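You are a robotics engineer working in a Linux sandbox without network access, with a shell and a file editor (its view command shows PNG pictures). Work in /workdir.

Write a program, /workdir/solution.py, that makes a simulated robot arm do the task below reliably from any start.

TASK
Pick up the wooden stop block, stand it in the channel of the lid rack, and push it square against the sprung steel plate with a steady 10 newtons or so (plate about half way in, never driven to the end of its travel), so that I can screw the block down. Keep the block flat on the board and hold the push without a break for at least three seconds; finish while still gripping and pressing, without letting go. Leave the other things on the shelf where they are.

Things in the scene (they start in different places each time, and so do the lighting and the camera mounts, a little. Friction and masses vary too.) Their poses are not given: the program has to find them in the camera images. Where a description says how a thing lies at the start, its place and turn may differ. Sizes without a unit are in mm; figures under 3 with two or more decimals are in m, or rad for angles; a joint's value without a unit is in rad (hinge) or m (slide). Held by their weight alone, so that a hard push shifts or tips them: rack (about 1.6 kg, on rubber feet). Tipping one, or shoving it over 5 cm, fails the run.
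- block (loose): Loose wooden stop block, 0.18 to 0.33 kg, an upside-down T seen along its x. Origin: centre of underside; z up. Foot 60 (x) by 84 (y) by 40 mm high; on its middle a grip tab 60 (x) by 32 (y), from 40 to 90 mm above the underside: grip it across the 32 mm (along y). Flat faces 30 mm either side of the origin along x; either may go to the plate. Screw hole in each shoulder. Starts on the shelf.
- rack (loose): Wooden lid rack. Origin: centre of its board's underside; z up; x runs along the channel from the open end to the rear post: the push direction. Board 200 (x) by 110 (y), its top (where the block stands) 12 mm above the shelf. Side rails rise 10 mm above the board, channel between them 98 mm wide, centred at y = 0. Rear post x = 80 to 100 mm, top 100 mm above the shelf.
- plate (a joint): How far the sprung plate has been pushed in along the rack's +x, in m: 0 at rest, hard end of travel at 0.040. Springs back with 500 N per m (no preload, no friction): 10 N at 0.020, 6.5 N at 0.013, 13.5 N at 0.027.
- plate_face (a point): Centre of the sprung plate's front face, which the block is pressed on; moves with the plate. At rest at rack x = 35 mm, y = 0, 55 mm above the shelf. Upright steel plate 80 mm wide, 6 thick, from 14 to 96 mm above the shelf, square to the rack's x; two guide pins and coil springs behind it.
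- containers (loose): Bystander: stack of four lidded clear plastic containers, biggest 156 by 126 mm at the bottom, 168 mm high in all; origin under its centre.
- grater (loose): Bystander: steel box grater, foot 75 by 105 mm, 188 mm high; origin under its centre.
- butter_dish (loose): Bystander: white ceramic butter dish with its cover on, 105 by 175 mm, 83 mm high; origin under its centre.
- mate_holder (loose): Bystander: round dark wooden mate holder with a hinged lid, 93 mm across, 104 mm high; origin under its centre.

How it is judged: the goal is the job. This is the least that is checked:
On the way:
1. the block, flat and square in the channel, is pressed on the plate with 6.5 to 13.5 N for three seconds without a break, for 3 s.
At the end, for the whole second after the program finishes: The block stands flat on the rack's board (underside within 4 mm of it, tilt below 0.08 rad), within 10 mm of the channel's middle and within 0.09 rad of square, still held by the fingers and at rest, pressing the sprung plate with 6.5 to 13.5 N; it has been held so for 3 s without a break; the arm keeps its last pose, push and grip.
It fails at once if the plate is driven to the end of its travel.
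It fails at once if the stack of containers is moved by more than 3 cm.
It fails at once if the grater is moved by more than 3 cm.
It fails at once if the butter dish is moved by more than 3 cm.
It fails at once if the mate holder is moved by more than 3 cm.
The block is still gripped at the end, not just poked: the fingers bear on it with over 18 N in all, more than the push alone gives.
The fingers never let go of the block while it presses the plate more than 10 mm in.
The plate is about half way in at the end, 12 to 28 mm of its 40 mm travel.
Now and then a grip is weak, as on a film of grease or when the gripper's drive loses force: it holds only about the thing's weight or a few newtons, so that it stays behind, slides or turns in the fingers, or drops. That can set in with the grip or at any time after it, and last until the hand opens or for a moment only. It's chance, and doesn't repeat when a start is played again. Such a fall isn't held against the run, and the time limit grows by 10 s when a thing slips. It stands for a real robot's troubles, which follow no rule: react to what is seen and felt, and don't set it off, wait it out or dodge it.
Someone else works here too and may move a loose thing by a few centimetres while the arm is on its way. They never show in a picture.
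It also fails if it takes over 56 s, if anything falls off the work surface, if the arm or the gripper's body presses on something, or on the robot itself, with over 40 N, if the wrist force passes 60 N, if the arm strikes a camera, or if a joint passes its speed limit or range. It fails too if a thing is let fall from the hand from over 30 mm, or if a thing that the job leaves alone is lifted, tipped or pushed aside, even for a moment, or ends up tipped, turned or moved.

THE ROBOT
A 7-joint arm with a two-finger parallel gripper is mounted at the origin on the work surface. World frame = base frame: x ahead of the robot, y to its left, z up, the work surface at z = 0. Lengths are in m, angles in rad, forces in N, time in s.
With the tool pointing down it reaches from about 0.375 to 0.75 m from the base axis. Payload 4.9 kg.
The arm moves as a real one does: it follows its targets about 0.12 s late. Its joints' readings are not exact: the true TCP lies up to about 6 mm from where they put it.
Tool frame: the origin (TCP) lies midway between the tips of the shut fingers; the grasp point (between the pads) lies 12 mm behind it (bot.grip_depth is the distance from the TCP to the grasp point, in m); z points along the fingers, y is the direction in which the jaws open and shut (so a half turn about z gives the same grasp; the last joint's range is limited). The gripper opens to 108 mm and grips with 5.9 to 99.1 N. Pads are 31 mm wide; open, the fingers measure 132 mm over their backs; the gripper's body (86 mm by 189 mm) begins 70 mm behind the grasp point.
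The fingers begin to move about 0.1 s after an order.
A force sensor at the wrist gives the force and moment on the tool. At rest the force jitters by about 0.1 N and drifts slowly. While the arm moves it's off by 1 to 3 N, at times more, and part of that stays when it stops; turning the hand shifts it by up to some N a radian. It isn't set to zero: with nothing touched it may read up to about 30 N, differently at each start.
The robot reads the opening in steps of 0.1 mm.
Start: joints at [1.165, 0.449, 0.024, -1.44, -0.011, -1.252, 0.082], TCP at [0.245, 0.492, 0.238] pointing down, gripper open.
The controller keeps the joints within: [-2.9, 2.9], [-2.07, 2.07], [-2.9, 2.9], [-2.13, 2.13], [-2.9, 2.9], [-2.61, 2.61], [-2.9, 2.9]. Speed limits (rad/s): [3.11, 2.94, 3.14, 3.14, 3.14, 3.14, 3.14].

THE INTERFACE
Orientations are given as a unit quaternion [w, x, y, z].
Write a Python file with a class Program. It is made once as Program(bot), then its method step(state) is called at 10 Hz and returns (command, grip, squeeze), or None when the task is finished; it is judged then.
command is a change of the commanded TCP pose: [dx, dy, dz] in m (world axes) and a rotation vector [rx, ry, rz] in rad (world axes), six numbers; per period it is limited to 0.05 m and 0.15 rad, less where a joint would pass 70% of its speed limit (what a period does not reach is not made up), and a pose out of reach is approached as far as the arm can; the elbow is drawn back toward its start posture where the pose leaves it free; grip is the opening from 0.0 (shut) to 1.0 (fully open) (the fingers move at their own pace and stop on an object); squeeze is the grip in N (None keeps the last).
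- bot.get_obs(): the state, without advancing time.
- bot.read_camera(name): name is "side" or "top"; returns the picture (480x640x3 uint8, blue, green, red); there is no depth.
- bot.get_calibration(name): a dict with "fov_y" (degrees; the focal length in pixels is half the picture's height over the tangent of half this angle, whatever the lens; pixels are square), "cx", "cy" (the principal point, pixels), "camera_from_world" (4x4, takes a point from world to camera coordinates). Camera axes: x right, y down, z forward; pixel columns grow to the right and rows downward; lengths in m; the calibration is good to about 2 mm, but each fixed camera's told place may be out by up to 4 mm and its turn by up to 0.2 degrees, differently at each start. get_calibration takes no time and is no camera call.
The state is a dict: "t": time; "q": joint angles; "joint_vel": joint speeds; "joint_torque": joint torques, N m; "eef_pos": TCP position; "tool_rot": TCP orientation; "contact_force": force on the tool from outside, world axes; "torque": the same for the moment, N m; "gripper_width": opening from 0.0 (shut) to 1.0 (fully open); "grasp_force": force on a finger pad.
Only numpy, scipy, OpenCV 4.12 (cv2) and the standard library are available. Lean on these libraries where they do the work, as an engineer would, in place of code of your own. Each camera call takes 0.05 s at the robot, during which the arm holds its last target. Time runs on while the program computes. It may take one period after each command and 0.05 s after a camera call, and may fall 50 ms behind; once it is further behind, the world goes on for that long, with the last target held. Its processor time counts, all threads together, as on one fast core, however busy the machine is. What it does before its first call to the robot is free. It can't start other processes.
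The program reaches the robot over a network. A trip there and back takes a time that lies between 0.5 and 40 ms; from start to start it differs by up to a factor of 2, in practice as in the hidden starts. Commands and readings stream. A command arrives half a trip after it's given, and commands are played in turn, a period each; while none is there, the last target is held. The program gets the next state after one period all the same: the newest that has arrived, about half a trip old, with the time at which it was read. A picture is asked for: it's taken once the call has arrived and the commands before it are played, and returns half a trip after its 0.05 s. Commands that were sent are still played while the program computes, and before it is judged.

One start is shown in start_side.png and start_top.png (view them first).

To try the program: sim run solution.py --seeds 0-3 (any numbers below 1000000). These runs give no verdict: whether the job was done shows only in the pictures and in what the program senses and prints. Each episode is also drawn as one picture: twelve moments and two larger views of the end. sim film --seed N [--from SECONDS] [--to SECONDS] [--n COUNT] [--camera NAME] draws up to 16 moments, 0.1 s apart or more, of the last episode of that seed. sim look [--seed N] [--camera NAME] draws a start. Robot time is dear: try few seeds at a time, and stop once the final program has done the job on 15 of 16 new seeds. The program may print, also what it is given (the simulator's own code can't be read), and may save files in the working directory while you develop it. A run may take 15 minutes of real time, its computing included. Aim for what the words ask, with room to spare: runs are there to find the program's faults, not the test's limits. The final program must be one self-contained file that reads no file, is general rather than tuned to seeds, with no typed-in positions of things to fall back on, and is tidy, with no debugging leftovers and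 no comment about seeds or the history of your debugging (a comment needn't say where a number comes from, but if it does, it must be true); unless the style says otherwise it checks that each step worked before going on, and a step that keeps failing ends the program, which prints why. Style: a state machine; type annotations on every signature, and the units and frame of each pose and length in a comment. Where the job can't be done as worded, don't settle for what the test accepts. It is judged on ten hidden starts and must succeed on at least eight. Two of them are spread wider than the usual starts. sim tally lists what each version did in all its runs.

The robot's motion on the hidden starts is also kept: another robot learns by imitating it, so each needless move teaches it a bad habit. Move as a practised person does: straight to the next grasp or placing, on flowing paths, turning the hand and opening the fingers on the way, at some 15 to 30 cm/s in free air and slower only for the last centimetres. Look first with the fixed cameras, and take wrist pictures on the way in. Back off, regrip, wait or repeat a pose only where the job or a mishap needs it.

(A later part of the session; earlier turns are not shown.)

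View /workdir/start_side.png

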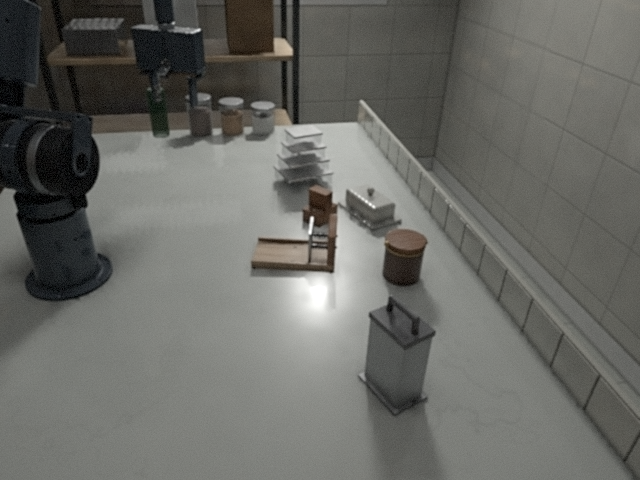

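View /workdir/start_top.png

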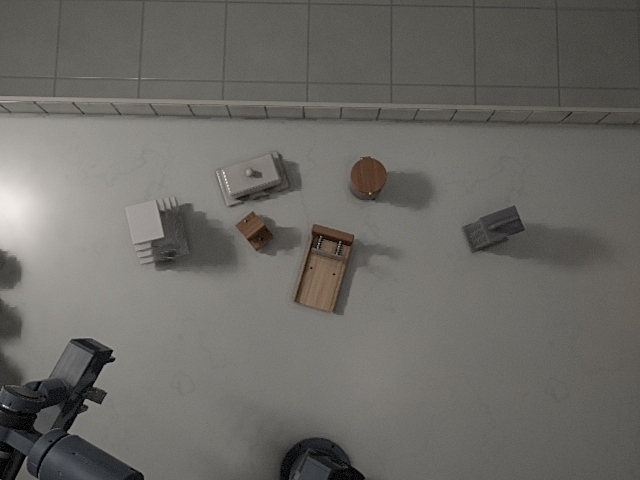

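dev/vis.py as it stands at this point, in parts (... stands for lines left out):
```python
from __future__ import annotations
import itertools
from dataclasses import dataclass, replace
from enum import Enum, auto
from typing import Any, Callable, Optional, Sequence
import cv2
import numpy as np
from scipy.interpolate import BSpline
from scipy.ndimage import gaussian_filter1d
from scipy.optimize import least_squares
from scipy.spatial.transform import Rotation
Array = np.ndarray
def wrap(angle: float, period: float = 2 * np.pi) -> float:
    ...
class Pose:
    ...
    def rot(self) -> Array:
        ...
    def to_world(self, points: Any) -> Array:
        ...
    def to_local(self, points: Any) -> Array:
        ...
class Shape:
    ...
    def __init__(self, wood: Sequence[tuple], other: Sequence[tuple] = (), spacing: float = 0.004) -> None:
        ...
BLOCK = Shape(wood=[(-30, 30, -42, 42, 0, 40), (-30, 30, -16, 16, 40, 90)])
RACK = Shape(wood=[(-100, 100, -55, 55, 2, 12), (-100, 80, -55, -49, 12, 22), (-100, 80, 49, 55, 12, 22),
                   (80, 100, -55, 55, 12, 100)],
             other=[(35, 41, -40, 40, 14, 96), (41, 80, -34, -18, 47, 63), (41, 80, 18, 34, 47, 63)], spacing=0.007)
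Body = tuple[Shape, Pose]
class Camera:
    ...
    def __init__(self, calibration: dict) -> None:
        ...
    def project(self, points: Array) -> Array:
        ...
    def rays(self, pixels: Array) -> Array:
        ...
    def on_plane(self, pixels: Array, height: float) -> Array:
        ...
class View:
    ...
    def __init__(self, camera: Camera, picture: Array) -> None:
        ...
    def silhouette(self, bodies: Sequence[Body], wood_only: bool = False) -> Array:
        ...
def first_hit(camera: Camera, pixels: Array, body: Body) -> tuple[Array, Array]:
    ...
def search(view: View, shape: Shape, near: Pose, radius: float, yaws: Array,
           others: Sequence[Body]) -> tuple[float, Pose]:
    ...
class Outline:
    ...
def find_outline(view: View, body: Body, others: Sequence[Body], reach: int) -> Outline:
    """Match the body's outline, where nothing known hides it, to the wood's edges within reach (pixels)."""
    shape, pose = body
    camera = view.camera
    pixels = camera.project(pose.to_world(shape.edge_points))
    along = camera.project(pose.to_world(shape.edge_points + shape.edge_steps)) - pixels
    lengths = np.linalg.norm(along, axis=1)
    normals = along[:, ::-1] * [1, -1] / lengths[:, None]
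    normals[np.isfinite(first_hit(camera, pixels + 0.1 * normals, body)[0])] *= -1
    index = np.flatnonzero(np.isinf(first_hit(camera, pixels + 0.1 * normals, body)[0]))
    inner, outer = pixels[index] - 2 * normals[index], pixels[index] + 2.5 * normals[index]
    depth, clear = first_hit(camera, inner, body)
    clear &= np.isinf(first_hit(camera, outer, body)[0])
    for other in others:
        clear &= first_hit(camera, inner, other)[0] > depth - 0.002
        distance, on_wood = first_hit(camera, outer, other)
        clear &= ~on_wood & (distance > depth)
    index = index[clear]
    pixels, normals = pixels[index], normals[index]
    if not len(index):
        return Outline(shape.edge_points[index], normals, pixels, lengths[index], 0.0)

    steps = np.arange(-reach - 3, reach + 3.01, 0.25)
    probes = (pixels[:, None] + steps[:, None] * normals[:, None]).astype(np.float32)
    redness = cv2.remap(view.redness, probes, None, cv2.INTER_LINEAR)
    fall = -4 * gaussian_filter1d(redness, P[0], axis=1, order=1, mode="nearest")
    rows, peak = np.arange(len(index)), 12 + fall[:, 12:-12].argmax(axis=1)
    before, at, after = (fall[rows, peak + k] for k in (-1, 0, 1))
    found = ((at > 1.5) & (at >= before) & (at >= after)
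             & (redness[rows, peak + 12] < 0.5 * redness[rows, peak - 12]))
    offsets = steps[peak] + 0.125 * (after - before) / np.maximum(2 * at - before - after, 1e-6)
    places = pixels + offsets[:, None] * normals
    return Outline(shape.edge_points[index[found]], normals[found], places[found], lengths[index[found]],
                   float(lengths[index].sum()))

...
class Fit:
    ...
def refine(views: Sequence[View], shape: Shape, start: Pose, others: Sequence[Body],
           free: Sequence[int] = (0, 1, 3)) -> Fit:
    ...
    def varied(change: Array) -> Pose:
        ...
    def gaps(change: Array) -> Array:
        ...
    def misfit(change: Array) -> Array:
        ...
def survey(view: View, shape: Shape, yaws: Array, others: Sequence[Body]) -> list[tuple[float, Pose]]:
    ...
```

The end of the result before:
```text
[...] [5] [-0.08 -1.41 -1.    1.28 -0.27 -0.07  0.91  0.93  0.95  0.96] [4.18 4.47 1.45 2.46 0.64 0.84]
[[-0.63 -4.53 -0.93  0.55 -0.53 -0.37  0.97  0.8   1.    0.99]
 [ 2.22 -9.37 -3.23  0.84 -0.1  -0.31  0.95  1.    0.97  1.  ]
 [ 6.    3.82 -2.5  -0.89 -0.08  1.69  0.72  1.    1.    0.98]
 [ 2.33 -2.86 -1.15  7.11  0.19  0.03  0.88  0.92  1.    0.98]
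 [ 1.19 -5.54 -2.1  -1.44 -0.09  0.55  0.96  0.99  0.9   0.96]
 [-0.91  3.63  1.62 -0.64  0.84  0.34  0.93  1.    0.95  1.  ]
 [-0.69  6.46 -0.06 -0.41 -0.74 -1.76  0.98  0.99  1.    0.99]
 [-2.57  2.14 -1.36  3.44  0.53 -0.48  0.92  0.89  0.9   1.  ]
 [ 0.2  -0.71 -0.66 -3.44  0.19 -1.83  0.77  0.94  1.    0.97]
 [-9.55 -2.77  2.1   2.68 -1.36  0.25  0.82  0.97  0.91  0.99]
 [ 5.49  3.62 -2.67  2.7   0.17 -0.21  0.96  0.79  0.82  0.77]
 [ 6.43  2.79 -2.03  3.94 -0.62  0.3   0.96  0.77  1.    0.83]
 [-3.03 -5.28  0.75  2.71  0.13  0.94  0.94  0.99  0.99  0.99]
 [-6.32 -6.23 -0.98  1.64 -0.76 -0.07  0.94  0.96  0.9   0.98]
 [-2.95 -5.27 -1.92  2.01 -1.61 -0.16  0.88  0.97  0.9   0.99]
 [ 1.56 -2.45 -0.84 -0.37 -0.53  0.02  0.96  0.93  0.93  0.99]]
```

```bash
cd /workdir; sed -i 's/redness, P\[0\]/redness, 6/; /^P=\[/d' dev/vis.py
cat > dev/ex.py <<'E'
import sys,pickle,uuid;sys.path.insert(0,'/workdir/dev')
from vis import *
UP=np.array([0,0,1.])
class Path:
    def __init__(s,pts,y0,y1,vmax=.28,vend=.04,turn=.75):
        pts=np.array(pts);k=min(2,len(pts)-1);kn=np.r_[[0]*k,np.linspace(0,1,len(pts)-k+1),[1]*k]
        s.p=BSpline(kn,pts,k)(np.linspace(0,1,200));s.s=np.r_[0,np.cumsum(np.linalg.norm(np.diff(s.p,axis=0),axis=1))]
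        s.L=s.s[-1];s.at=0;s.v=0;s.y0,s.y1,s.turn=y0,y1,turn;s.vmax=min(vmax,1.2*turn*s.L/1.5/max(abs(y1-y0),1e-3));s.vend=vend
    @property
    def left(s): return s.L-s.at
    def step(s):
        s.v=min(s.v+.07,s.vmax,np.sqrt(s.vend**2+2*.3*max(s.left-.015,0)));s.at=min(s.at+s.v*.1,s.L)
        u=min(s.at/s.L/s.turn,1);u=u*u*(3-2*u)
        return Pose(np.array([np.interp(s.at,s.s,s.p[:,i]) for i in range(3)]),s.y0+(s.y1-s.y0)*u)
class Program:
    def __init__(s,bot):
        s.bot=bot;s.o=bot.get_obs();s.cal={c:bot.get_calibration(c) for c in('top','side')};s.cam={c:Camera(v) for c,v in s.cal.items()}
        q=s.o['tool_rot'];s.t=s.sent=Pose(s.o['eef_pos'].copy(),2*np.arctan2(q[2],q[1]));s.w=.108;s.g=s.run();s.ph='look'
        s.fn='/workdir/data/r%s.pkl'%uuid.uuid4().hex;print('FILE',s.fn);s.f=open(s.fn,'wb');s.log('cal',s.cal)
    def log(s,*a): pickle.dump(a,s.f);s.f.flush()
    def pic(s,c):
        a=s.bot.get_obs();im=s.bot.read_camera(c);b=s.bot.get_obs();s.log('pic',c,im,a,b,s.ph,s.t.pos);return im
    def step(s,o):
        s.o=o
        try: next(s.g)
        except StopIteration: return None
        c=np.r_[s.t.pos-s.sent.pos,0,0,s.t.yaw-s.sent.yaw];s.sent=s.t;s.log('step',s.ph,o,s.t.pos,s.t.yaw,s.w)
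        return c,s.w/.108,60.
    def run(s):
        V=[View(s.cam[c],s.pic(c)) for c in('top','side')]
        r=survey(V[0],RACK,np.radians(np.arange(0,360,10)),[])[0][1]
        b=survey(V[0],BLOCK,np.radians(np.arange(0,180,15)),[(RACK,r)])[0][1]
        r=refine(V[:1],RACK,r,[(BLOCK,b)]).pose;b=refine(V[:1],BLOCK,b,[(RACK,r)]).pose
        ry=wrap(r.yaw);gy=ry+wrap(b.yaw-ry,np.pi);s.log('est',r.pos,ry,b.pos,gy)
        s.ph='reach';s.w=.076
        mid=(s.t.pos+b.pos+.2*UP)/2;mid[:2]*=max(1,.48/np.hypot(*mid[:2]))
        p=Path([s.t.pos,mid,b.pos+.2*UP,b.pos+.11*UP,b.pos+.054*UP],s.t.yaw,gy);marks=[.2,.075]
        while p.left>0:
            if marks and p.left<marks[0]: marks.pop(0);s.pic('side')
            s.t=p.step();yield
        yield
        s.ph='close';s.pic('top');s.w=0
        for i in range(9): yield
        s.pic('side');s.ph='carry'
        e=r.to_world([-.035,0,.054+.038]);p=Path([s.t.pos,s.t.pos+.038*UP,r.to_world([-.045,np.sign(r.to_local(b.pos)[1])*.11,.092]),e],gy,ry,.22,turn=.8);marks=[.14,.07,.02]
        while p.left>0:
            if marks and p.left<marks[0]: marks.pop(0);s.pic('side')
            s.t=p.step();yield
        for i in range(4): yield
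        s.pic('side');s.pic('top');s.ph='down';f0=s.o['contact_force']
        for i in range(25):
            if s.o['contact_force'][2]-f0[2]>4: break
            s.t=replace(s.t,pos=s.t.pos-UP*(.004 if i<5 else .001));yield
        for i in range(5): yield
        s.pic('side');s.ph='push';ax=r.rot[:,0];f0=s.o['contact_force']
        for i in range(26):
            if -(s.o['contact_force']-f0)@ax>11: break
            s.t=replace(s.t,pos=s.t.pos+ax*(.004 if i<6 else .0018)+UP*np.clip((s.o['contact_force'][2]-f0[2]+2)*3e-5,-3e-4,3e-4));yield
        s.ph='hold'
        for i in range(15): yield
        s.pic('side');s.pic('top')
E
cat > dev/go.sh <<'E'
#!/bin/bash
# go.sh program seeds
sim run $1 --seeds $2 $3 > /tmp/out.txt; awk '/^seed/{s=$2+0} /FILE/{print "mv",$2,"data/run" s ".pkl"}' /tmp/out.txt | sh; grep -v FILE /tmp/out.txt
E
chmod +x dev/go.sh
cat > dev/lg.py <<'E'
import pickle,sys,numpy as np
np.set_printoptions(precision=1,suppress=True,linewidth=200,floatmode='fixed')
def load(i):
    f=open(f'/workdir/data/run{i}.pkl','rb');L=[]
    while True:
        try:L.append(pickle.load(f))
        except EOFError:return L
def show(i,t0=0,t1=99):
    f0=None;t=0
    for e in load(i):
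        if e[0]=='step':
            _,ph,o,p,y,w=e[:6];t=o['t']
            if f0 is None:f0=o['contact_force'];m0=o['torque']
            c,s=np.cos(y),np.sin(y);R=np.array([[c,s,0],[-s,c,0],[0,0,1]]);q=o['tool_rot']
            if t0<=t<=t1: print('%.2f %-6s'%(t,ph),p*1e3,'%.2f'%y,'lag',R@(o['eef_pos']-p)*1e3,'%.3f'%((2*np.arctan2(q[2],q[1])-y+np.pi)%(2*np.pi)-np.pi),'F',R@(o['contact_force']-f0),'M',R@(o['torque']-m0)*100,'w %.1f g %.1f'%(o['gripper_width']*108,o['grasp_force']))
        elif e[0]=='pic' and t0<=t<=t1: print('   pic',e[1],'%.3f %.3f'%(e[3]['t'],e[4]['t']))
if __name__=='__main__': show(sys.argv[1],*map(float,sys.argv[2:]))
E
time dev/go.sh dev/ex.py 0-2; python3 dev/lg.py 0; ls pics
```

```text
seed 0: ran (16.78 s, 0.1 s of it while the program computed)
  peaks (forces smoothed over 0.04 s; joint_speed as a share of its limit): {'wrist_N': 31.22, 'joint_speed': 0.44}
  printed:
seed 1: ran (15.82 s, 0.07 s of it while the program computed)
  peaks (forces smoothed over 0.04 s; joint_speed as a share of its limit): {'wrist_N': 41.45, 'joint_speed': 0.18}
  printed:
seed 2: ran (15.01 s, 0.11 s of it while the program computed)
  peaks (forces smoothed over 0.04 s; joint_speed as a share of its limit): {'wrist_N': 40.1, 'joint_speed': 0.17}; upsets: ['block was moved 19 mm at 1.7 s']
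  printed:
seed 0 drawn, picture: /workdir/pics/film_19_0.png
seed 1 drawn, picture: /workdir/pics/film_19_1.png
seed 2 drawn, picture: /workdir/pics/film_19_2.png
3 run
   pic top 0.000 0.067
   pic side 0.067 0.142
0.00 reach  [249.2 486.8 237.9] 1.11 lag [3.1 6.3 0.6] 0.002 F [0.0 0.0 0.0] M [0.0 0.0 0.0] w 108.0 g 0.0
0.34 reach  [257.1 476.5 236.8] 1.09 lag [ 8.6 18.0  1.8] 0.017 F [0.3 0.8 0.3] M [ 4.4 -0.2  0.5] w 108.0 g 0.0
0.44 reach  [265.0 466.2 235.7] 1.07 lag [11.9 26.7  2.5] 0.044 F [0.3 1.1 0.5] M [11.5 -5.3 -0.1] w 102.6 g 0.0
0.54 reach  [272.8 455.8 234.6] 1.03 lag [11.4 29.0  2.5] 0.071 F [-0.1  1.0 -1.4] M [ 3.4 -0.1  1.1] w 90.4 g 0.0
0.64 reach  [280.7 445.5 233.5] 0.98 lag [ 9.9 28.7  2.8] 0.097 F [0.8 0.9 0.3] M [0.4 0.8 1.3] w 78.9 g 0.0
0.74 reach  [288.6 435.2 232.5] 0.92 lag [ 8.2 29.0  3.0] 0.122 F [-1.3  1.0 -0.1] M [0.6 1.0 1.6] w 76.3 g 0.0
0.84 reach  [296.5 424.8 231.4] 0.85 lag [ 6.1 29.7  2.9] 0.147 F [-0.5 -0.1  0.0] M [1.0 1.3 1.3] w 76.1 g 0.0
0.94 reach  [304.3 414.5 230.3] 0.77 lag [ 3.7 30.3  2.7] 0.169 F [-1.0 -0.1 -0.8] M [0.8 2.8 0.0] w 76.0 g 0.0
1.04 reach  [312.2 404.2 229.2] 0.68 lag [ 1.0 30.5  2.7] 0.190 F [0.6 0.5 0.4] M [0.8 3.0 1.6] w 76.0 g 0.0
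1.14 reach  [320.1 393.9 228.2] 0.59 lag [-1.9 30.5  2.7] 0.209 F [0.6 0.5 0.1] M [1.2 1.3 1.7] w 76.0 g 0.0
1.24 reach  [328.0 383.5 227.1] 0.49 lag [-4.9 30.2  2.7] 0.225 F [-0.3  1.0 -0.2] M [-0.5  3.0  2.0] w 76.0 g 0.0
1.34 reach  [335.8 373.2 226.0] 0.38 lag [-8.1 29.5  2.7] 0.240 F [-0.3  0.8 -1.4] M [-1.3  4.0  2.3] w 76.0 g 0.0
1.44 reach  [343.7 362.9 224.9] 0.27 lag [-11.3  28.5   2.7] 0.252 F [-0.0 -1.1 -0.3] M [-1.7  5.8  2.6] w 76.0 g 0.0
1.54 reach  [351.6 352.6 223.9] 0.16 lag [-14.4  27.0   3.2] 0.263 F [-0.2  1.0 -0.0] M [-2.8  5.8  3.0] w 76.0 g 0.0
1.64 reach  [359.5 342.2 222.8] 0.04 lag [-17.4  25.3   3.6] 0.271 F [0.7 0.1 1.7] M [-4.3  4.4  3.0] w 76.0 g 0.0
1.74 reach  [367.3 331.9 221.7] -0.08 lag [-20.3  23.0   3.6] 0.278 F [0.5 0.4 0.1] M [-3.6  5.5  4.4] w 76.0 g 0.0
1.84 reach  [375.2 321.6 220.6] -0.20 lag [-22.9  20.4   3.6] 0.282 F [ 0.5 -0.0 -0.3] M [-6.9  6.8  4.6] w 76.0 g 0.0
1.94 reach  [383.1 311.2 219.6] -0.32 lag [-25.2  17.5   3.5] 0.285 F [ 1.6  0.2 -0.4] M [-6.9  8.1  6.1] w 76.0 g 0.0
2.04 reach  [391.0 300.9 218.5] -0.44 lag [-27.1  14.4   3.5] 0.285 F [ 1.2  0.6 -0.2] M [-7.7  7.6  6.9] w 76.0 g 0.0
2.14 reach  [398.8 290.6 217.4] -0.56 lag [-28.7  10.7   3.3] 0.283 F [-0.9  0.2  0.2] M [-9.3  7.7  7.6] w 76.0 g 0.0
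2.24 reach  [406.7 280.3 216.3] -0.67 lag [-29.8   6.9   3.0] 0.280 F [ 1.1 -0.5  0.2] M [-11.5   7.6   8.0] w 76.0 g 0.0
2.34 reach  [414.6 269.9 215.2] -0.78 lag [-30.4   3.5   3.0] 0.274 F [ 0.2  0.8 -0.1] M [-12.4   7.8   8.4] w 76.0 g 0.0
2.44 reach  [422.5 259.6 214.2] -0.89 lag [-30.7   0.2   3.1] 0.267 F [-0.3  0.5 -1.1] M [-12.4   6.9   9.9] w 76.0 g 0.0
2.54 reach  [430.3 249.3 213.1] -1.00 lag [-30.5  -3.0   3.0] 0.257 F [-0.1 -1.6  0.2] M [-14.8   6.4  11.8] w 76.0 g 0.0
2.64 reach  [438.2 239.0 212.0] -1.10 lag [-30.1  -6.0   3.0] 0.246 F [ 0.7 -0.1 -0.3] M [-15.1   4.4  10.7] w 76.0 g 0.0
2.74 reach  [446.1 228.6 210.9] -1.19 lag [-29.4  -8.8   3.0] 0.232 F [-0.4  0.8 -1.5] M [-16.7   6.3  11.2] w 76.0 g 0.0
2.84 reach  [454.0 218.3 209.9] -1.27 lag [-28.6 -11.2   3.0] 0.217 F [ 0.9 -0.3  0.1] M [-17.5   4.7  10.5] w 76.0 g 0.0
2.94 reach  [461.8 208.0 208.7] -1.35 lag [-27.7 -13.1   3.1] 0.199 F [ 0.2  1.0 -0.2] M [-17.9   4.7  12.3] w 76.0 g 0.0
3.04 reach  [469.7 197.7 207.2] -1.42 lag [-26.7 -14.8   3.5] 0.179 F [ 0.7 -0.2  1.1] M [-19.4   4.7  12.3] w 76.0 g 0.0
3.14 reach  [477.5 187.4 205.4] -1.48 lag [-25.7 -16.4   4.2] 0.158 F [ 0.7 -0.1  0.2] M [-20.0   3.8  12.3] w 76.0 g 0.0
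3.24 reach  [485.3 177.2 203.0] -1.53 lag [-24.8 -17.5   5.2] 0.134 F [1.3 0.4 0.4] M [-18.7   4.8  11.6] w 76.0 g 0.0
   pic side 3.342 3.417
3.34 reach  [493.0 167.1 200.1] -1.56 lag [-23.4 -18.2   6.6] 0.108 F [ 1.8  0.2 -0.4] M [-18.5   2.4  12.9] w 76.0 g 0.0
3.52 reach  [500.6 157.2 196.4] -1.59 lag [-18.8 -16.0   6.9] 0.063 F [ 0.4  0.0 -0.5] M [-22.7   4.3  13.8] w 76.0 g 0.0
3.62 reach  [507.9 147.6 191.7] -1.60 lag [-22.8 -18.4   9.8] 0.049 F [ 0.6 -0.8 -0.7] M [-22.3   7.8  12.9] w 76.0 g 0.0
3.72 reach  [514.8 138.5 185.4] -1.60 lag [-23.0 -18.0  12.6] 0.024 F [ 1.1 -0.5  0.1] M [-18.8   5.1  14.1] w 76.0 g 0.0
3.82 reach  [520.9 130.6 177.0] -1.60 lag [-20.7 -16.4  16.4] 0.006 F [0.9 1.1 0.1] M [-16.9   2.4  13.2] w 76.0 g 0.0
3.92 reach  [525.0 125.2 166.0] -1.60 lag [-16.7 -13.3  21.7] -0.000 F [ 0.8  0.3 -0.5] M [-17.7   4.0  13.7] w 76.0 g 0.0
4.02 reach  [526.1 123.7 153.2] -1.60 lag [-10.2  -7.3  27.3] -0.002 F [ 0.2 -0.1  1.0] M [-15.6   3.7  13.1] w 76.0 g 0.0
4.12 reach  [526.1 123.7 140.2] -1.60 lag [-3.9 -2.3 30.2] -0.002 F [2.1 0.9 0.6] M [-15.0  -0.7  13.1] w 76.0 g 0.0
4.22 reach  [526.1 123.7 127.1] -1.60 lag [-0.7 -0.3 30.7] -0.002 F [2.1 0.6 0.8] M [-16.2  -0.1  13.0] w 76.0 g 0.0
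   pic side 4.317 4.392
4.32 reach  [526.1 123.7 114.1] -1.60 lag [-0.3 -0.1 30.7] -0.001 F [0.9 0.0 0.1] M [-18.1   4.1  13.3] w 76.0 g 0.0
4.49 reach  [526.1 123.7 101.1] -1.60 lag [-0.5 -0.7 26.0] 0.001 F [ 0.4 -0.3 -0.0] M [-22.7   3.8  14.2] w 76.0 g 0.0
4.59 reach  [526.1 123.7  88.0] -1.60 lag [-0.3  0.8 31.0] 0.001 F [1.0 0.6 0.2] M [-16.4   3.6  13.0] w 76.0 g 0.0
4.69 reach  [526.1 123.7  76.6] -1.60 lag [-0.5  0.3 29.8] 0.001 F [ 1.9 -0.5  0.5] M [-20.1   5.8  12.6] w 76.0 g 0.0
4.79 reach  [526.1 123.7  68.8] -1.60 lag [-0.3 -0.0 24.1] 0.000 F [ 1.1 -0.3 -0.5] M [-20.4   4.9  13.7] w 76.0 g 0.0
4.89 reach  [526.1 123.7  64.8] -1.60 lag [-0.0 -0.2 16.0] 0.000 F [1.1 0.2 0.0] M [-18.7   4.0  13.8] w 76.0 g 0.0
4.99 reach  [526.1 123.7  60.8] -1.60 lag [ 0.1 -0.3 10.8] -0.000 F [ 1.0  0.7 -0.4] M [-18.6   4.6  12.7] w 76.0 g 0.0
5.09 reach  [526.1 123.7  56.8] -1.60 lag [ 0.1 -0.2  9.4] -0.000 F [ 0.9 -0.3 -0.7] M [-18.9   4.5  13.6] w 76.0 g 0.0
5.19 reach  [526.1 123.7  54.0] -1.60 lag [-0.0  0.2  8.6] -0.000 F [ 1.7 -0.3  0.1] M [-18.6   2.4  12.8] w 76.0 g 0.0
5.29 reach  [526.1 123.7  54.0] -1.60 lag [-0.1  0.3  4.8] 0.000 F [ 1.2  0.3 -0.2] M [-19.5   5.2  13.9] w 76.0 g 0.0
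   pic top 5.392 5.475
5.39 close  [526.1 123.7  54.0] -1.60 lag [-0.0  0.1  1.4] -0.000 F [ 0.5 -0.2 -0.5] M [-19.0   3.3  13.1] w 76.0 g 0.0
5.58 close  [526.1 123.7  54.0] -1.60 lag [ 0.0 -0.1 -0.4] -0.000 F [ 0.9 -0.0 -0.1] M [-19.4   3.1  12.9] w 76.0 g 0.0
5.67 close  [526.1 123.7  54.0] -1.60 lag [ 0.2 -0.1 -0.5] -0.000 F [1.0 0.1 0.1] M [-17.8   3.7  13.7] w 70.6 g 0.0
5.78 close  [526.1 123.7  54.0] -1.60 lag [-0.0 -0.1 -0.3] 0.000 F [1.0 0.0 0.2] M [-19.2   3.7  11.7] w 58.5 g 0.0
5.88 close  [526.1 123.7  54.0] -1.60 lag [-0.1  0.0 -0.1] 0.000 F [1.0 0.1 0.1] M [-18.7   4.2  12.8] w 45.3 g 0.0
5.97 close  [526.1 123.7  54.0] -1.60 lag [-0.0 -0.1 -0.0] -0.000 F [ 0.8 -0.8  1.9] M [-15.0   3.7  10.5] w 32.1 g 7.4
6.08 close  [526.1 123.7  54.0] -1.60 lag [-0.0 -0.1 -0.0] -0.000 F [ 0.8 -0.3  0.3] M [-37.6   6.0  12.8] w 32.0 g 60.0
6.17 close  [526.1 123.7  54.0] -1.60 lag [-0.0 -0.1 -0.0] 0.000 F [ 0.8 -0.4  0.0] M [-40.7   6.3  13.6] w 32.0 g 60.0
6.28 close  [526.1 123.7  54.0] -1.60 lag [-0.0 -0.1 -0.0] -0.000 F [ 0.8 -0.5 -0.0] M [-43.7   6.1  12.4] w 32.0 g 60.0
   pic side 6.375 6.458
6.38 carry  [526.3 122.5  60.9] -1.60 lag [-1.1 -0.2 -6.9] -0.002 F [ 0.8 -0.3 -0.5] M [-39.6   4.9  13.0] w 32.0 g 60.0
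6.56 carry  [527.1 114.4  72.0] -1.58 lag [ -9.2  -1.0 -17.8] -0.016 F [ 1.0 -0.1 -3.0] M [-14.3   8.5  13.1] w 32.0 g 59.9
6.66 carry  [529.1  95.9  81.6] -1.54 lag [-26.5  -3.0 -23.8] -0.059 F [ 0.1  0.6 -3.6] M [-22.9  14.2  13.2] w 32.0 g 59.9
6.76 carry  [531.3  75.7  86.7] -1.47 lag [-41.8  -0.9 -19.5] -0.115 F [-0.5 -0.5 -2.4] M [-22.0  27.1  11.9] w 32.0 g 59.9
6.86 carry  [533.6  55.0  89.6] -1.38 lag [-48.5   4.7 -11.6] -0.169 F [ 0.4  0.2 -0.7] M [-21.4  20.2  12.7] w 32.0 g 59.9
6.96 carry  [535.8  34.1  91.2] -1.27 lag [-48.9  11.1  -5.4] -0.215 F [ 0.8 -0.7 -1.1] M [-15.7  11.6  13.4] w 32.0 g 59.9
7.06 carry  [538.1  13.3  91.9] -1.16 lag [-47.3  16.4  -2.2] -0.249 F [ 0.7 -0.8 -1.3] M [-17.0  11.6  12.1] w 32.0 g 59.9
7.16 carry  [540.3  -7.7  92.0] -1.04 lag [-45.0  21.9  -0.2] -0.272 F [-0.6  1.2 -0.0] M [-16.0  12.7  11.6] w 32.0 g 59.9
7.26 carry  [541.8 -28.6  92.0] -0.92 lag [-41.6  27.6   0.8] -0.282 F [-0.4  0.1 -2.7] M [-13.9  14.9  11.5] w 32.0 g 59.9
7.36 carry  [542.5 -49.7  92.0] -0.81 lag [-37.2  33.2   1.2] -0.280 F [ 1.0  0.1 -1.4] M [-11.4  13.6  13.0] w 32.0 g 59.9
7.46 carry  [542.3 -70.7  92.0] -0.70 lag [-32.2  38.1   1.2] -0.266 F [-0.6  0.8 -2.0] M [-11.3  13.7  11.6] w 32.0 g 59.9
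7.56 carry  [541.1 -91.7  92.0] -0.61 lag [-26.9  42.0   1.1] -0.240 F [ 0.7  0.6 -2.9] M [-7.4 12.9 10.8] w 32.0 g 59.9
   pic side 7.658 7.733
7.66 carry  [ 539.1 -112.6   92.0] -0.54 lag [-22.1  44.7   1.0] -0.203 F [ 0.3 -1.0 -2.5] M [-7.5 11.7 10.5] w 32.0 g 59.9
7.83 carry  [ 536.0 -133.4   92.0] -0.50 lag [-15.2  38.3   0.7] -0.128 F [ 0.2  0.5 -2.3] M [-5.3 14.9  8.0] w 32.0 g 59.9
7.93 carry  [ 532.0 -154.0   92.0] -0.48 lag [-15.3  46.6   1.0] -0.084 F [-1.0  2.5 -1.4] M [ 5.1 16.9  8.5] w 32.0 g 59.9
8.03 carry  [ 527.4 -172.4   92.0] -0.48 lag [-12.7  46.8   1.7] -0.036 F [ 0.8 -0.5 -2.8] M [-3.6 10.2  9.5] w 32.0 g 59.9
   pic side 8.133 8.208
8.13 carry  [ 523.0 -187.5   92.0] -0.48 lag [-9.4 41.8  1.8] -0.011 F [ 0.3 -1.0 -2.4] M [-11.9  11.9   8.4] w 32.0 g 59.9
8.31 carry  [ 519.2 -199.2   92.0] -0.48 lag [-4.6 27.1  1.5] -0.003 F [ 0.5 -1.0 -2.3] M [-14.4  12.9   9.0] w 32.0 g 59.9
8.41 carry  [ 516.2 -207.5   92.0] -0.48 lag [-4.1 27.2  1.1] 0.002 F [ 0.5  0.4 -2.0] M [ 0.2 12.9  8.4] w 32.0 g 59.9
   pic side 8.508 8.592
8.51 carry  [ 514.5 -212.2   92.0] -0.48 lag [-2.4 19.4  0.6] 0.002 F [-0.2  0.5 -2.4] M [-12.3   9.7   8.0] w 32.0 g 59.9
8.69 carry  [ 513.0 -215.9   92.0] -0.48 lag [-1.1  8.7  0.1] -0.002 F [ 0.5 -0.8 -2.4] M [-14.3  12.4   7.8] w 32.0 g 59.9
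8.79 carry  [ 511.5 -219.7   92.0] -0.48 lag [-1.1 10.4  0.1] 0.001 F [ 0.9  0.5 -2.3] M [-3.7 12.3  8.5] w 32.0 g 59.9
8.89 carry  [ 510.2 -222.9   92.0] -0.48 lag [-0.9  9.7  0.1] 0.001 F [ 0.5 -0.6 -2.4] M [-7.7 12.0  9.1] w 32.0 g 59.9
8.99 carry  [ 510.2 -222.9   92.0] -0.48 lag [-0.5  5.4  0.1] 0.001 F [ 0.6 -0.9 -1.7] M [-9.4 10.5  9.1] w 32.0 g 59.9
9.09 carry  [ 510.2 -222.9   92.0] -0.48 lag [-0.1  1.6  0.0] -0.000 F [ 0.3 -1.2 -2.0] M [-13.7  10.2   8.4] w 32.0 g 59.9
9.19 carry  [ 510.2 -222.9   92.0] -0.48 lag [ 0.0 -0.1  0.0] -0.001 F [ 0.7 -0.7 -2.3] M [-12.1  11.6   8.1] w 32.0 g 59.9
9.29 carry  [ 510.2 -222.9   92.0] -0.48 lag [ 0.1 -0.4  0.0] -0.001 F [ 0.6 -0.2 -2.3] M [-9.0 13.4  8.9] w 32.0 g 59.9
   pic side 9.392 9.475
   pic top 9.475 9.542
9.39 down   [ 510.2 -222.9   88.0] -0.48 lag [ 0.0 -0.2  4.0] -0.000 F [ 0.3 -0.2 -2.2] M [-9.5 11.7  8.4] w 32.0 g 59.9
9.64 down   [ 510.2 -222.9   84.0] -0.48 lag [-0.0  0.1  7.9] 0.000 F [ 0.9 -0.4 -1.8] M [-9.1 13.9  8.4] w 32.0 g 59.9
9.74 down   [ 510.2 -222.9   80.0] -0.48 lag [ 0.8  0.2 10.0] 0.000 F [ 0.8 -0.3 -1.8] M [-8.6  7.2  7.6] w 32.0 g 59.9
9.84 down   [ 510.2 -222.9   76.0] -0.48 lag [0.5 0.0 9.8] -0.000 F [ 0.5 -0.1 -1.7] M [-8.4 11.8  9.6] w 32.0 g 59.9
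9.94 down   [ 510.2 -222.9   72.0] -0.48 lag [0.0 0.0 9.4] -0.000 F [ 0.2 -0.1 -2.6] M [-9.2 11.7  7.5] w 32.0 g 59.9
10.04 down   [ 510.2 -222.9   71.0] -0.48 lag [0.0 0.1 6.4] 0.000 F [ 0.2  0.1 -2.5] M [-8.5 11.9  8.7] w 32.0 g 59.9
10.14 down   [ 510.2 -222.9   70.0] -0.48 lag [-0.0  0.1  3.5] 0.000 F [ 0.6  0.3 -2.9] M [-8.2 10.7  8.6] w 32.0 g 59.9
10.24 down   [ 510.2 -222.9   69.0] -0.48 lag [-0.2  0.0  2.3] 0.000 F [ 0.1 -0.3 -2.3] M [-9.1 10.9  8.3] w 32.0 g 59.9
10.34 down   [ 510.2 -222.9   68.0] -0.48 lag [0.0 0.1 2.4] 0.000 F [ 0.7 -0.5 -2.3] M [-8.5 11.1  8.4] w 32.0 g 59.9
10.44 down   [ 510.2 -222.9   67.0] -0.48 lag [0.2 0.0 2.6] -0.000 F [ 0.3 -0.0 -2.1] M [-8.5 11.2  8.7] w 32.0 g 59.9
10.54 down   [ 510.2 -222.9   66.0] -0.48 lag [0.1 0.0 2.6] -0.000 F [ 0.8 -0.2 -2.1] M [-9.1 12.4  7.8] w 32.0 g 59.9
10.64 down   [ 510.2 -222.9   65.0] -0.48 lag [0.1 0.1 2.5] 0.000 F [ 0.9 -0.7 -2.2] M [-8.8 11.9  8.6] w 32.0 g 59.9
10.74 down   [ 510.2 -222.9   64.0] -0.48 lag [0.1 0.0 2.5] 0.000 F [ 0.6 -0.5 -0.2] M [-7.5  9.5  8.2] w 32.0 g 59.9
10.84 down   [ 510.2 -222.9   64.0] -0.48 lag [0.3 0.0 2.2] 0.000 F [-0.2  0.8 16.0] M [31.9 79.7  6.4] w 32.0 g 59.9
10.94 down   [ 510.2 -222.9   64.0] -0.48 lag [0.4 0.0 2.2] 0.000 F [-1.5  1.4 24.5] M [ 48.5 139.1   6.2] w 32.0 g 59.9
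11.04 down   [ 510.2 -222.9   64.0] -0.48 lag [0.4 0.0 2.1] 0.000 F [-2.1  1.4 25.4] M [ 49.9 152.8   4.8] w 32.0 g 59.9
11.14 down   [ 510.2 -222.9   64.0] -0.48 lag [0.4 0.0 2.1] 0.000 F [-2.2  1.2 25.4] M [ 49.0 153.9   6.2] w 32.0 g 59.9
11.24 down   [ 510.2 -222.9   64.0] -0.48 lag [ 0.4 -0.0  2.1] 0.000 F [-2.3  1.4 25.4] M [ 47.1 159.8   6.7] w 32.0 g 59.9
   pic side 11.342 11.417
11.34 push   [ 513.8 -224.7   64.1] -0.48 lag [-3.5  0.0  2.1] 0.000 F [-2.6  1.4 25.5] M [ 46.9 165.4   5.8] w 32.0 g 59.9
11.52 push   [ 517.3 -226.6   64.1] -0.48 lag [-7.5 -0.0  2.0] 0.000 F [-4.4  1.3 24.5] M [ 47.1 211.6   8.1] w 32.0 g 59.9
11.62 push   [ 520.8 -228.5   64.1] -0.48 lag [-10.8   0.0   1.8] 0.000 F [-8.9 -0.4 25.4] M [ 18.8 328.6  15.5] w 32.0 g 59.9
11.72 push   [ 524.4 -230.3   64.2] -0.48 lag [-11.3  -0.1   1.7] -0.000 F [-8.1 -0.3 26.9] M [ 22.0 316.3  11.1] w 32.0 g 59.9
11.82 push   [ 527.9 -232.2   64.3] -0.48 lag [-11.4  -0.2   1.6] -0.001 F [-8.7 -0.4 26.8] M [ 20.6 317.3  10.8] w 32.0 g 59.9
11.92 push   [ 531.5 -234.1   64.4] -0.48 lag [-11.4  -0.3   1.5] -0.001 F [-7.3  0.0 25.3] M [ 13.0 303.2  11.1] w 32.0 g 59.9
12.02 push   [ 533.1 -234.9   64.4] -0.48 lag [-9.1 -0.3  1.5] -0.001 F [-7.3 -0.7 23.1] M [ 10.1 293.4   9.7] w 32.0 g 59.9
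12.12 push   [ 534.7 -235.7   64.4] -0.48 lag [-7.0 -0.2  1.4] -0.001 F [-7.2 -0.2 24.5] M [ 11.4 297.4   9.9] w 32.0 g 59.9
12.22 push   [ 536.2 -236.6   64.5] -0.48 lag [-6.2 -0.2  1.4] -0.001 F [-7.8 -0.2 24.6] M [ 12.4 300.3  10.4] w 32.0 g 59.9
12.32 push   [ 537.8 -237.4   64.4] -0.48 lag [-6.0 -0.3  1.5] -0.001 F [-7.2  0.0 22.2] M [  8.6 283.6  11.3] w 32.0 g 59.9
12.42 push   [ 539.4 -238.2   64.4] -0.48 lag [-6.0 -0.2  1.5] -0.001 F [-7.6 -0.1 21.5] M [  6.9 277.8  11.4] w 32.0 g 59.9
12.52 push   [ 541.0 -239.1   64.3] -0.48 lag [-6.0 -0.2  1.6] -0.001 F [-7.1  0.2 21.7] M [  7.6 278.3   9.8] w 32.0 g 59.9
12.62 push   [ 542.6 -239.9   64.3] -0.48 lag [-6.0 -0.2  1.6] -0.001 F [-7.3 -0.0 22.6] M [  8.6 284.9  10.4] w 32.0 g 59.9
12.72 push   [ 544.2 -240.8   64.2] -0.48 lag [-6.1 -0.2  1.6] -0.001 F [-7.4 -0.3 22.4] M [ 10.1 285.8  10.5] w 32.0 g 59.9
12.82 push   [ 545.8 -241.6   64.2] -0.48 lag [-6.0 -0.2  1.6] -0.001 F [-7.3 -0.2 22.5] M [ 10.2 287.9  10.4] w 32.0 g 59.9
12.92 push   [ 547.4 -242.4   64.2] -0.48 lag [-6.0 -0.2  1.6] -0.001 F [-7.3 -0.4 22.7] M [ 11.0 288.0  10.8] w 32.0 g 59.9
13.02 push   [ 549.0 -243.3   64.2] -0.48 lag [-6.0 -0.2  1.6] -0.001 F [-6.8 -0.4 22.9] M [  9.7 289.0   9.8] w 32.0 g 59.9
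13.12 push   [ 550.6 -244.1   64.2] -0.48 lag [-6.2 -0.2  1.6] -0.001 F [-8.7  0.0 24.1] M [ 14.0 314.3  13.7] w 32.0 g 59.9
13.22 push   [ 552.2 -244.9   64.2] -0.48 lag [-6.4 -0.2  1.6] -0.001 F [-9.3 -0.2 24.6] M [ 16.2 329.8  17.9] w 32.0 g 59.9
13.32 push   [ 553.8 -245.8   64.3] -0.48 lag [-6.7 -0.2  1.5] -0.001 F [-9.9 -0.4 24.7] M [ 17.0 342.1  21.9] w 32.0 g 59.9
13.42 push   [ 555.4 -246.6   64.3] -0.48 lag [-6.9 -0.2  1.5] -0.001 F [-11.1   0.2  24.9] M [ 17.5 353.2  24.3] w 32.0 g 59.9
13.52 push   [ 557.0 -247.5   64.3] -0.48 lag [-7.1 -0.2  1.4] -0.000 F [-12.2   0.3  25.0] M [ 20.1 363.1  26.5] w 32.0 g 59.9
13.62 push   [ 558.6 -248.3   64.4] -0.48 lag [-7.3 -0.2  1.4] -0.000 F [-12.5   0.1  24.5] M [ 19.1 372.1  29.2] w 32.0 g 59.9
13.72 push   [ 560.1 -249.1   64.4] -0.48 lag [-7.5 -0.2  1.3] -0.000 F [-13.2   0.1  24.7] M [ 22.4 381.0  31.5] w 32.0 g 59.9
13.82 hold   [ 560.1 -249.1   64.4] -0.48 lag [-5.9 -0.2  1.3] -0.000 F [-13.7  -0.2  25.0] M [ 22.7 391.9  34.3] w 32.0 g 59.9
13.92 hold   [ 560.1 -249.1   64.4] -0.48 lag [-4.4 -0.2  1.3] -0.000 F [-15.0  -0.2  26.6] M [ 24.7 411.0  38.5] w 32.0 g 59.9
14.02 hold   [ 560.1 -249.1   64.4] -0.48 lag [-3.8 -0.2  1.3] -0.000 F [-15.4   0.1  26.8] M [ 23.5 414.2  38.1] w 32.0 g 59.9
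14.12 hold   [ 560.1 -249.1   64.4] -0.48 lag [-3.7 -0.2  1.3] 0.000 F [-14.9  -0.3  25.7] M [ 15.8 406.8  36.8] w 32.0 g 59.9
14.22 hold   [ 560.1 -249.1   64.4] -0.48 lag [-3.7 -0.2  1.3] 0.000 F [-15.0  -0.5  25.5] M [ 11.1 405.5  37.3] w 32.0 g 59.9
14.32 hold   [ 560.1 -249.1   64.4] -0.48 lag [-3.6 -0.2  1.3] 0.000 F [-15.0  -0.5  25.6] M [  7.1 405.6  34.3] w 32.0 g 59.9
14.42 hold   [ 560.1 -249.1   64.4] -0.48 lag [-3.6 -0.2  1.3] 0.000 F [-14.9  -0.5  25.7] M [  4.3 404.4  33.4] w 32.0 g 59.9
14.52 hold   [ 560.1 -249.1   64.4] -0.48 lag [-3.5 -0.2  1.3] 0.000 F [-14.9   0.0  25.5] M [ 22.9 406.6  33.5] w 32.0 g 59.9
14.62 hold   [ 560.1 -249.1   64.4] -0.48 lag [-3.5 -0.2  1.3] 0.001 F [-14.7   0.6  25.5] M [ 34.9 404.6  33.2] w 32.0 g 59.9
14.72 hold   [ 560.1 -249.1   64.4] -0.48 lag [-3.5 -0.2  1.3] 0.001 F [-14.7   1.1  25.5] M [ 50.5 404.3  33.7] w 32.0 g 59.9
14.82 hold   [ 560.1 -249.1   64.4] -0.48 lag [-3.5 -0.2  1.3] 0.001 F [-14.9   1.2  25.5] M [ 49.8 408.0  35.3] w 32.0 g 59.9
14.92 hold   [ 560.1 -249.1   64.4] -0.48 lag [-3.5 -0.2  1.3] 0.001 F [-14.8   1.2  25.5] M [ 48.6 407.7  35.6] w 32.0 g 59.9
15.02 hold   [ 560.1 -249.1   64.4] -0.48 lag [-3.5 -0.2  1.3] 0.001 F [-15.0   1.1  25.6] M [ 48.7 410.1  35.7] w 32.0 g 59.9
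15.12 hold   [ 560.1 -249.1   64.4] -0.48 lag [-3.5 -0.2  1.3] 0.001 F [-14.9   1.2  25.6] M [ 48.3 409.2  36.0] w 32.0 g 59.9
15.22 hold   [ 560.1 -249.1   64.4] -0.48 lag [-3.5 -0.2  1.3] 0.001 F [-15.0   1.2  25.6] M [ 47.6 411.1  36.3] w 32.0 g 59.9
   pic side 15.317 15.400
   pic top 15.400 15.475
film_19_0.png
film_19_1.png
film_19_2.png
m_side.png
m_top.png
z.png

real	0m11.706s
user	0m0.031s
sys	0m0.010s
```

View /workdir/pics/film_19_0.png

```bash
cd /workdir; cat > dev/pics.py <<'E'
import sys;sys.path.insert(0,'dev')
from vis import *
from lg import load
T=[]
for i in (0,1):
  L=load(i);cam={c:Camera(v) for c,v in L[0][1].items()}
  for e in [e for e in L if e[0]=='pic' and e[1]=='side'][2:]+[e for e in L if e[0]=='pic' and e[1]=='top'][1:3]:
    u=np.int32(cam[e[1]].project(e[4]['eef_pos']));x,y=u
    T.append(cv2.resize(e[2][y-64:y+64,x-64:x+64],(384,384),interpolation=cv2.INTER_CUBIC))
print(len(T))
cv2.imwrite('pics/z.png',np.vstack([np.hstack(T[k:k+5]) for k in range(0,20,5)]))
E
python3 dev/pics.py
```

View /workdir/pics/z.png

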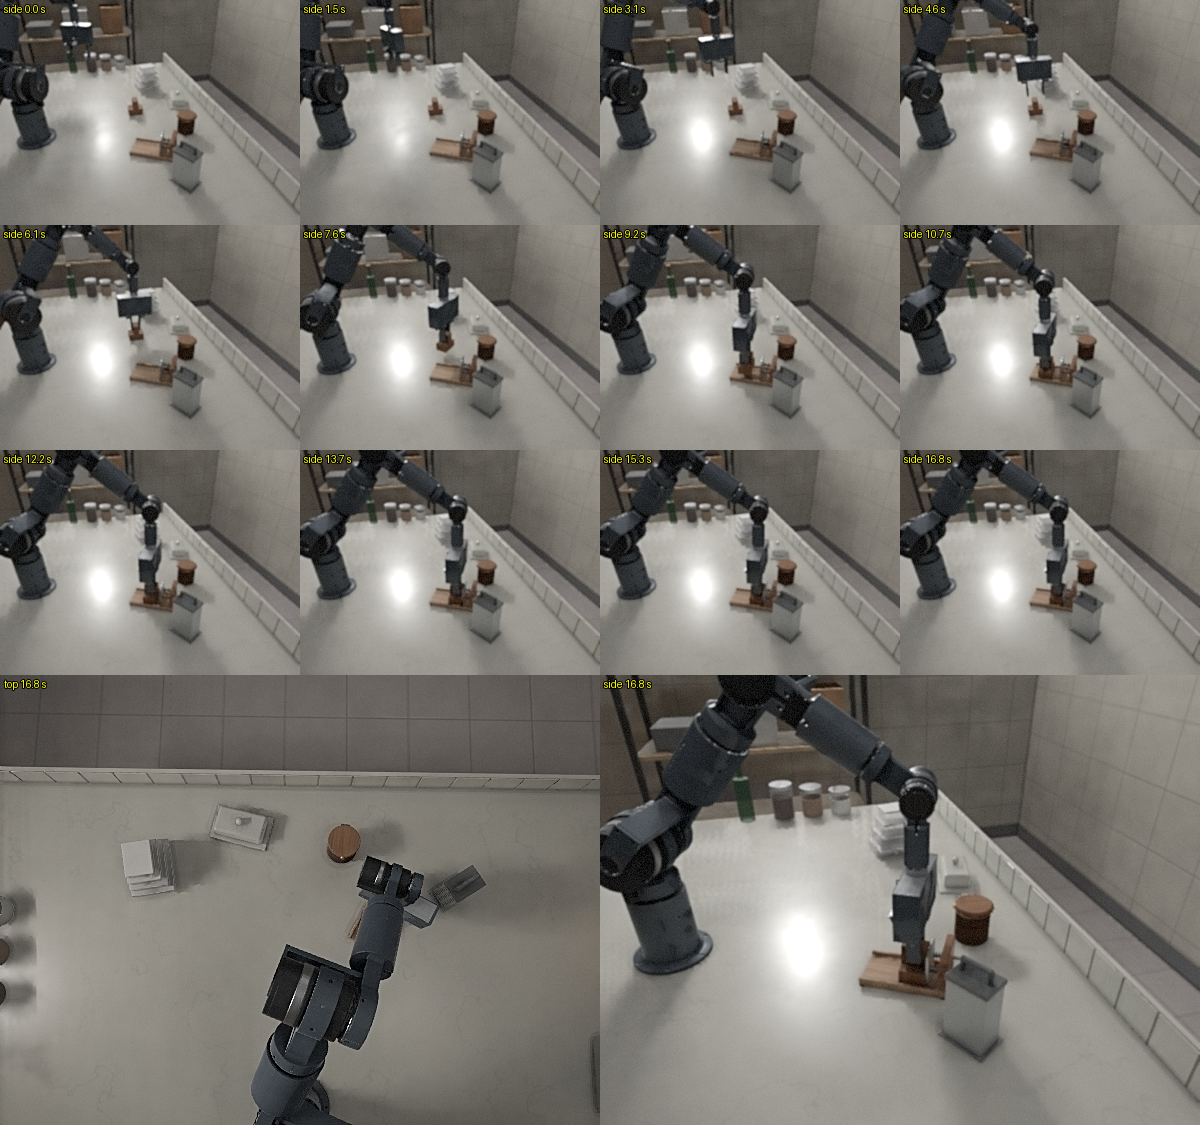

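```text
20
```

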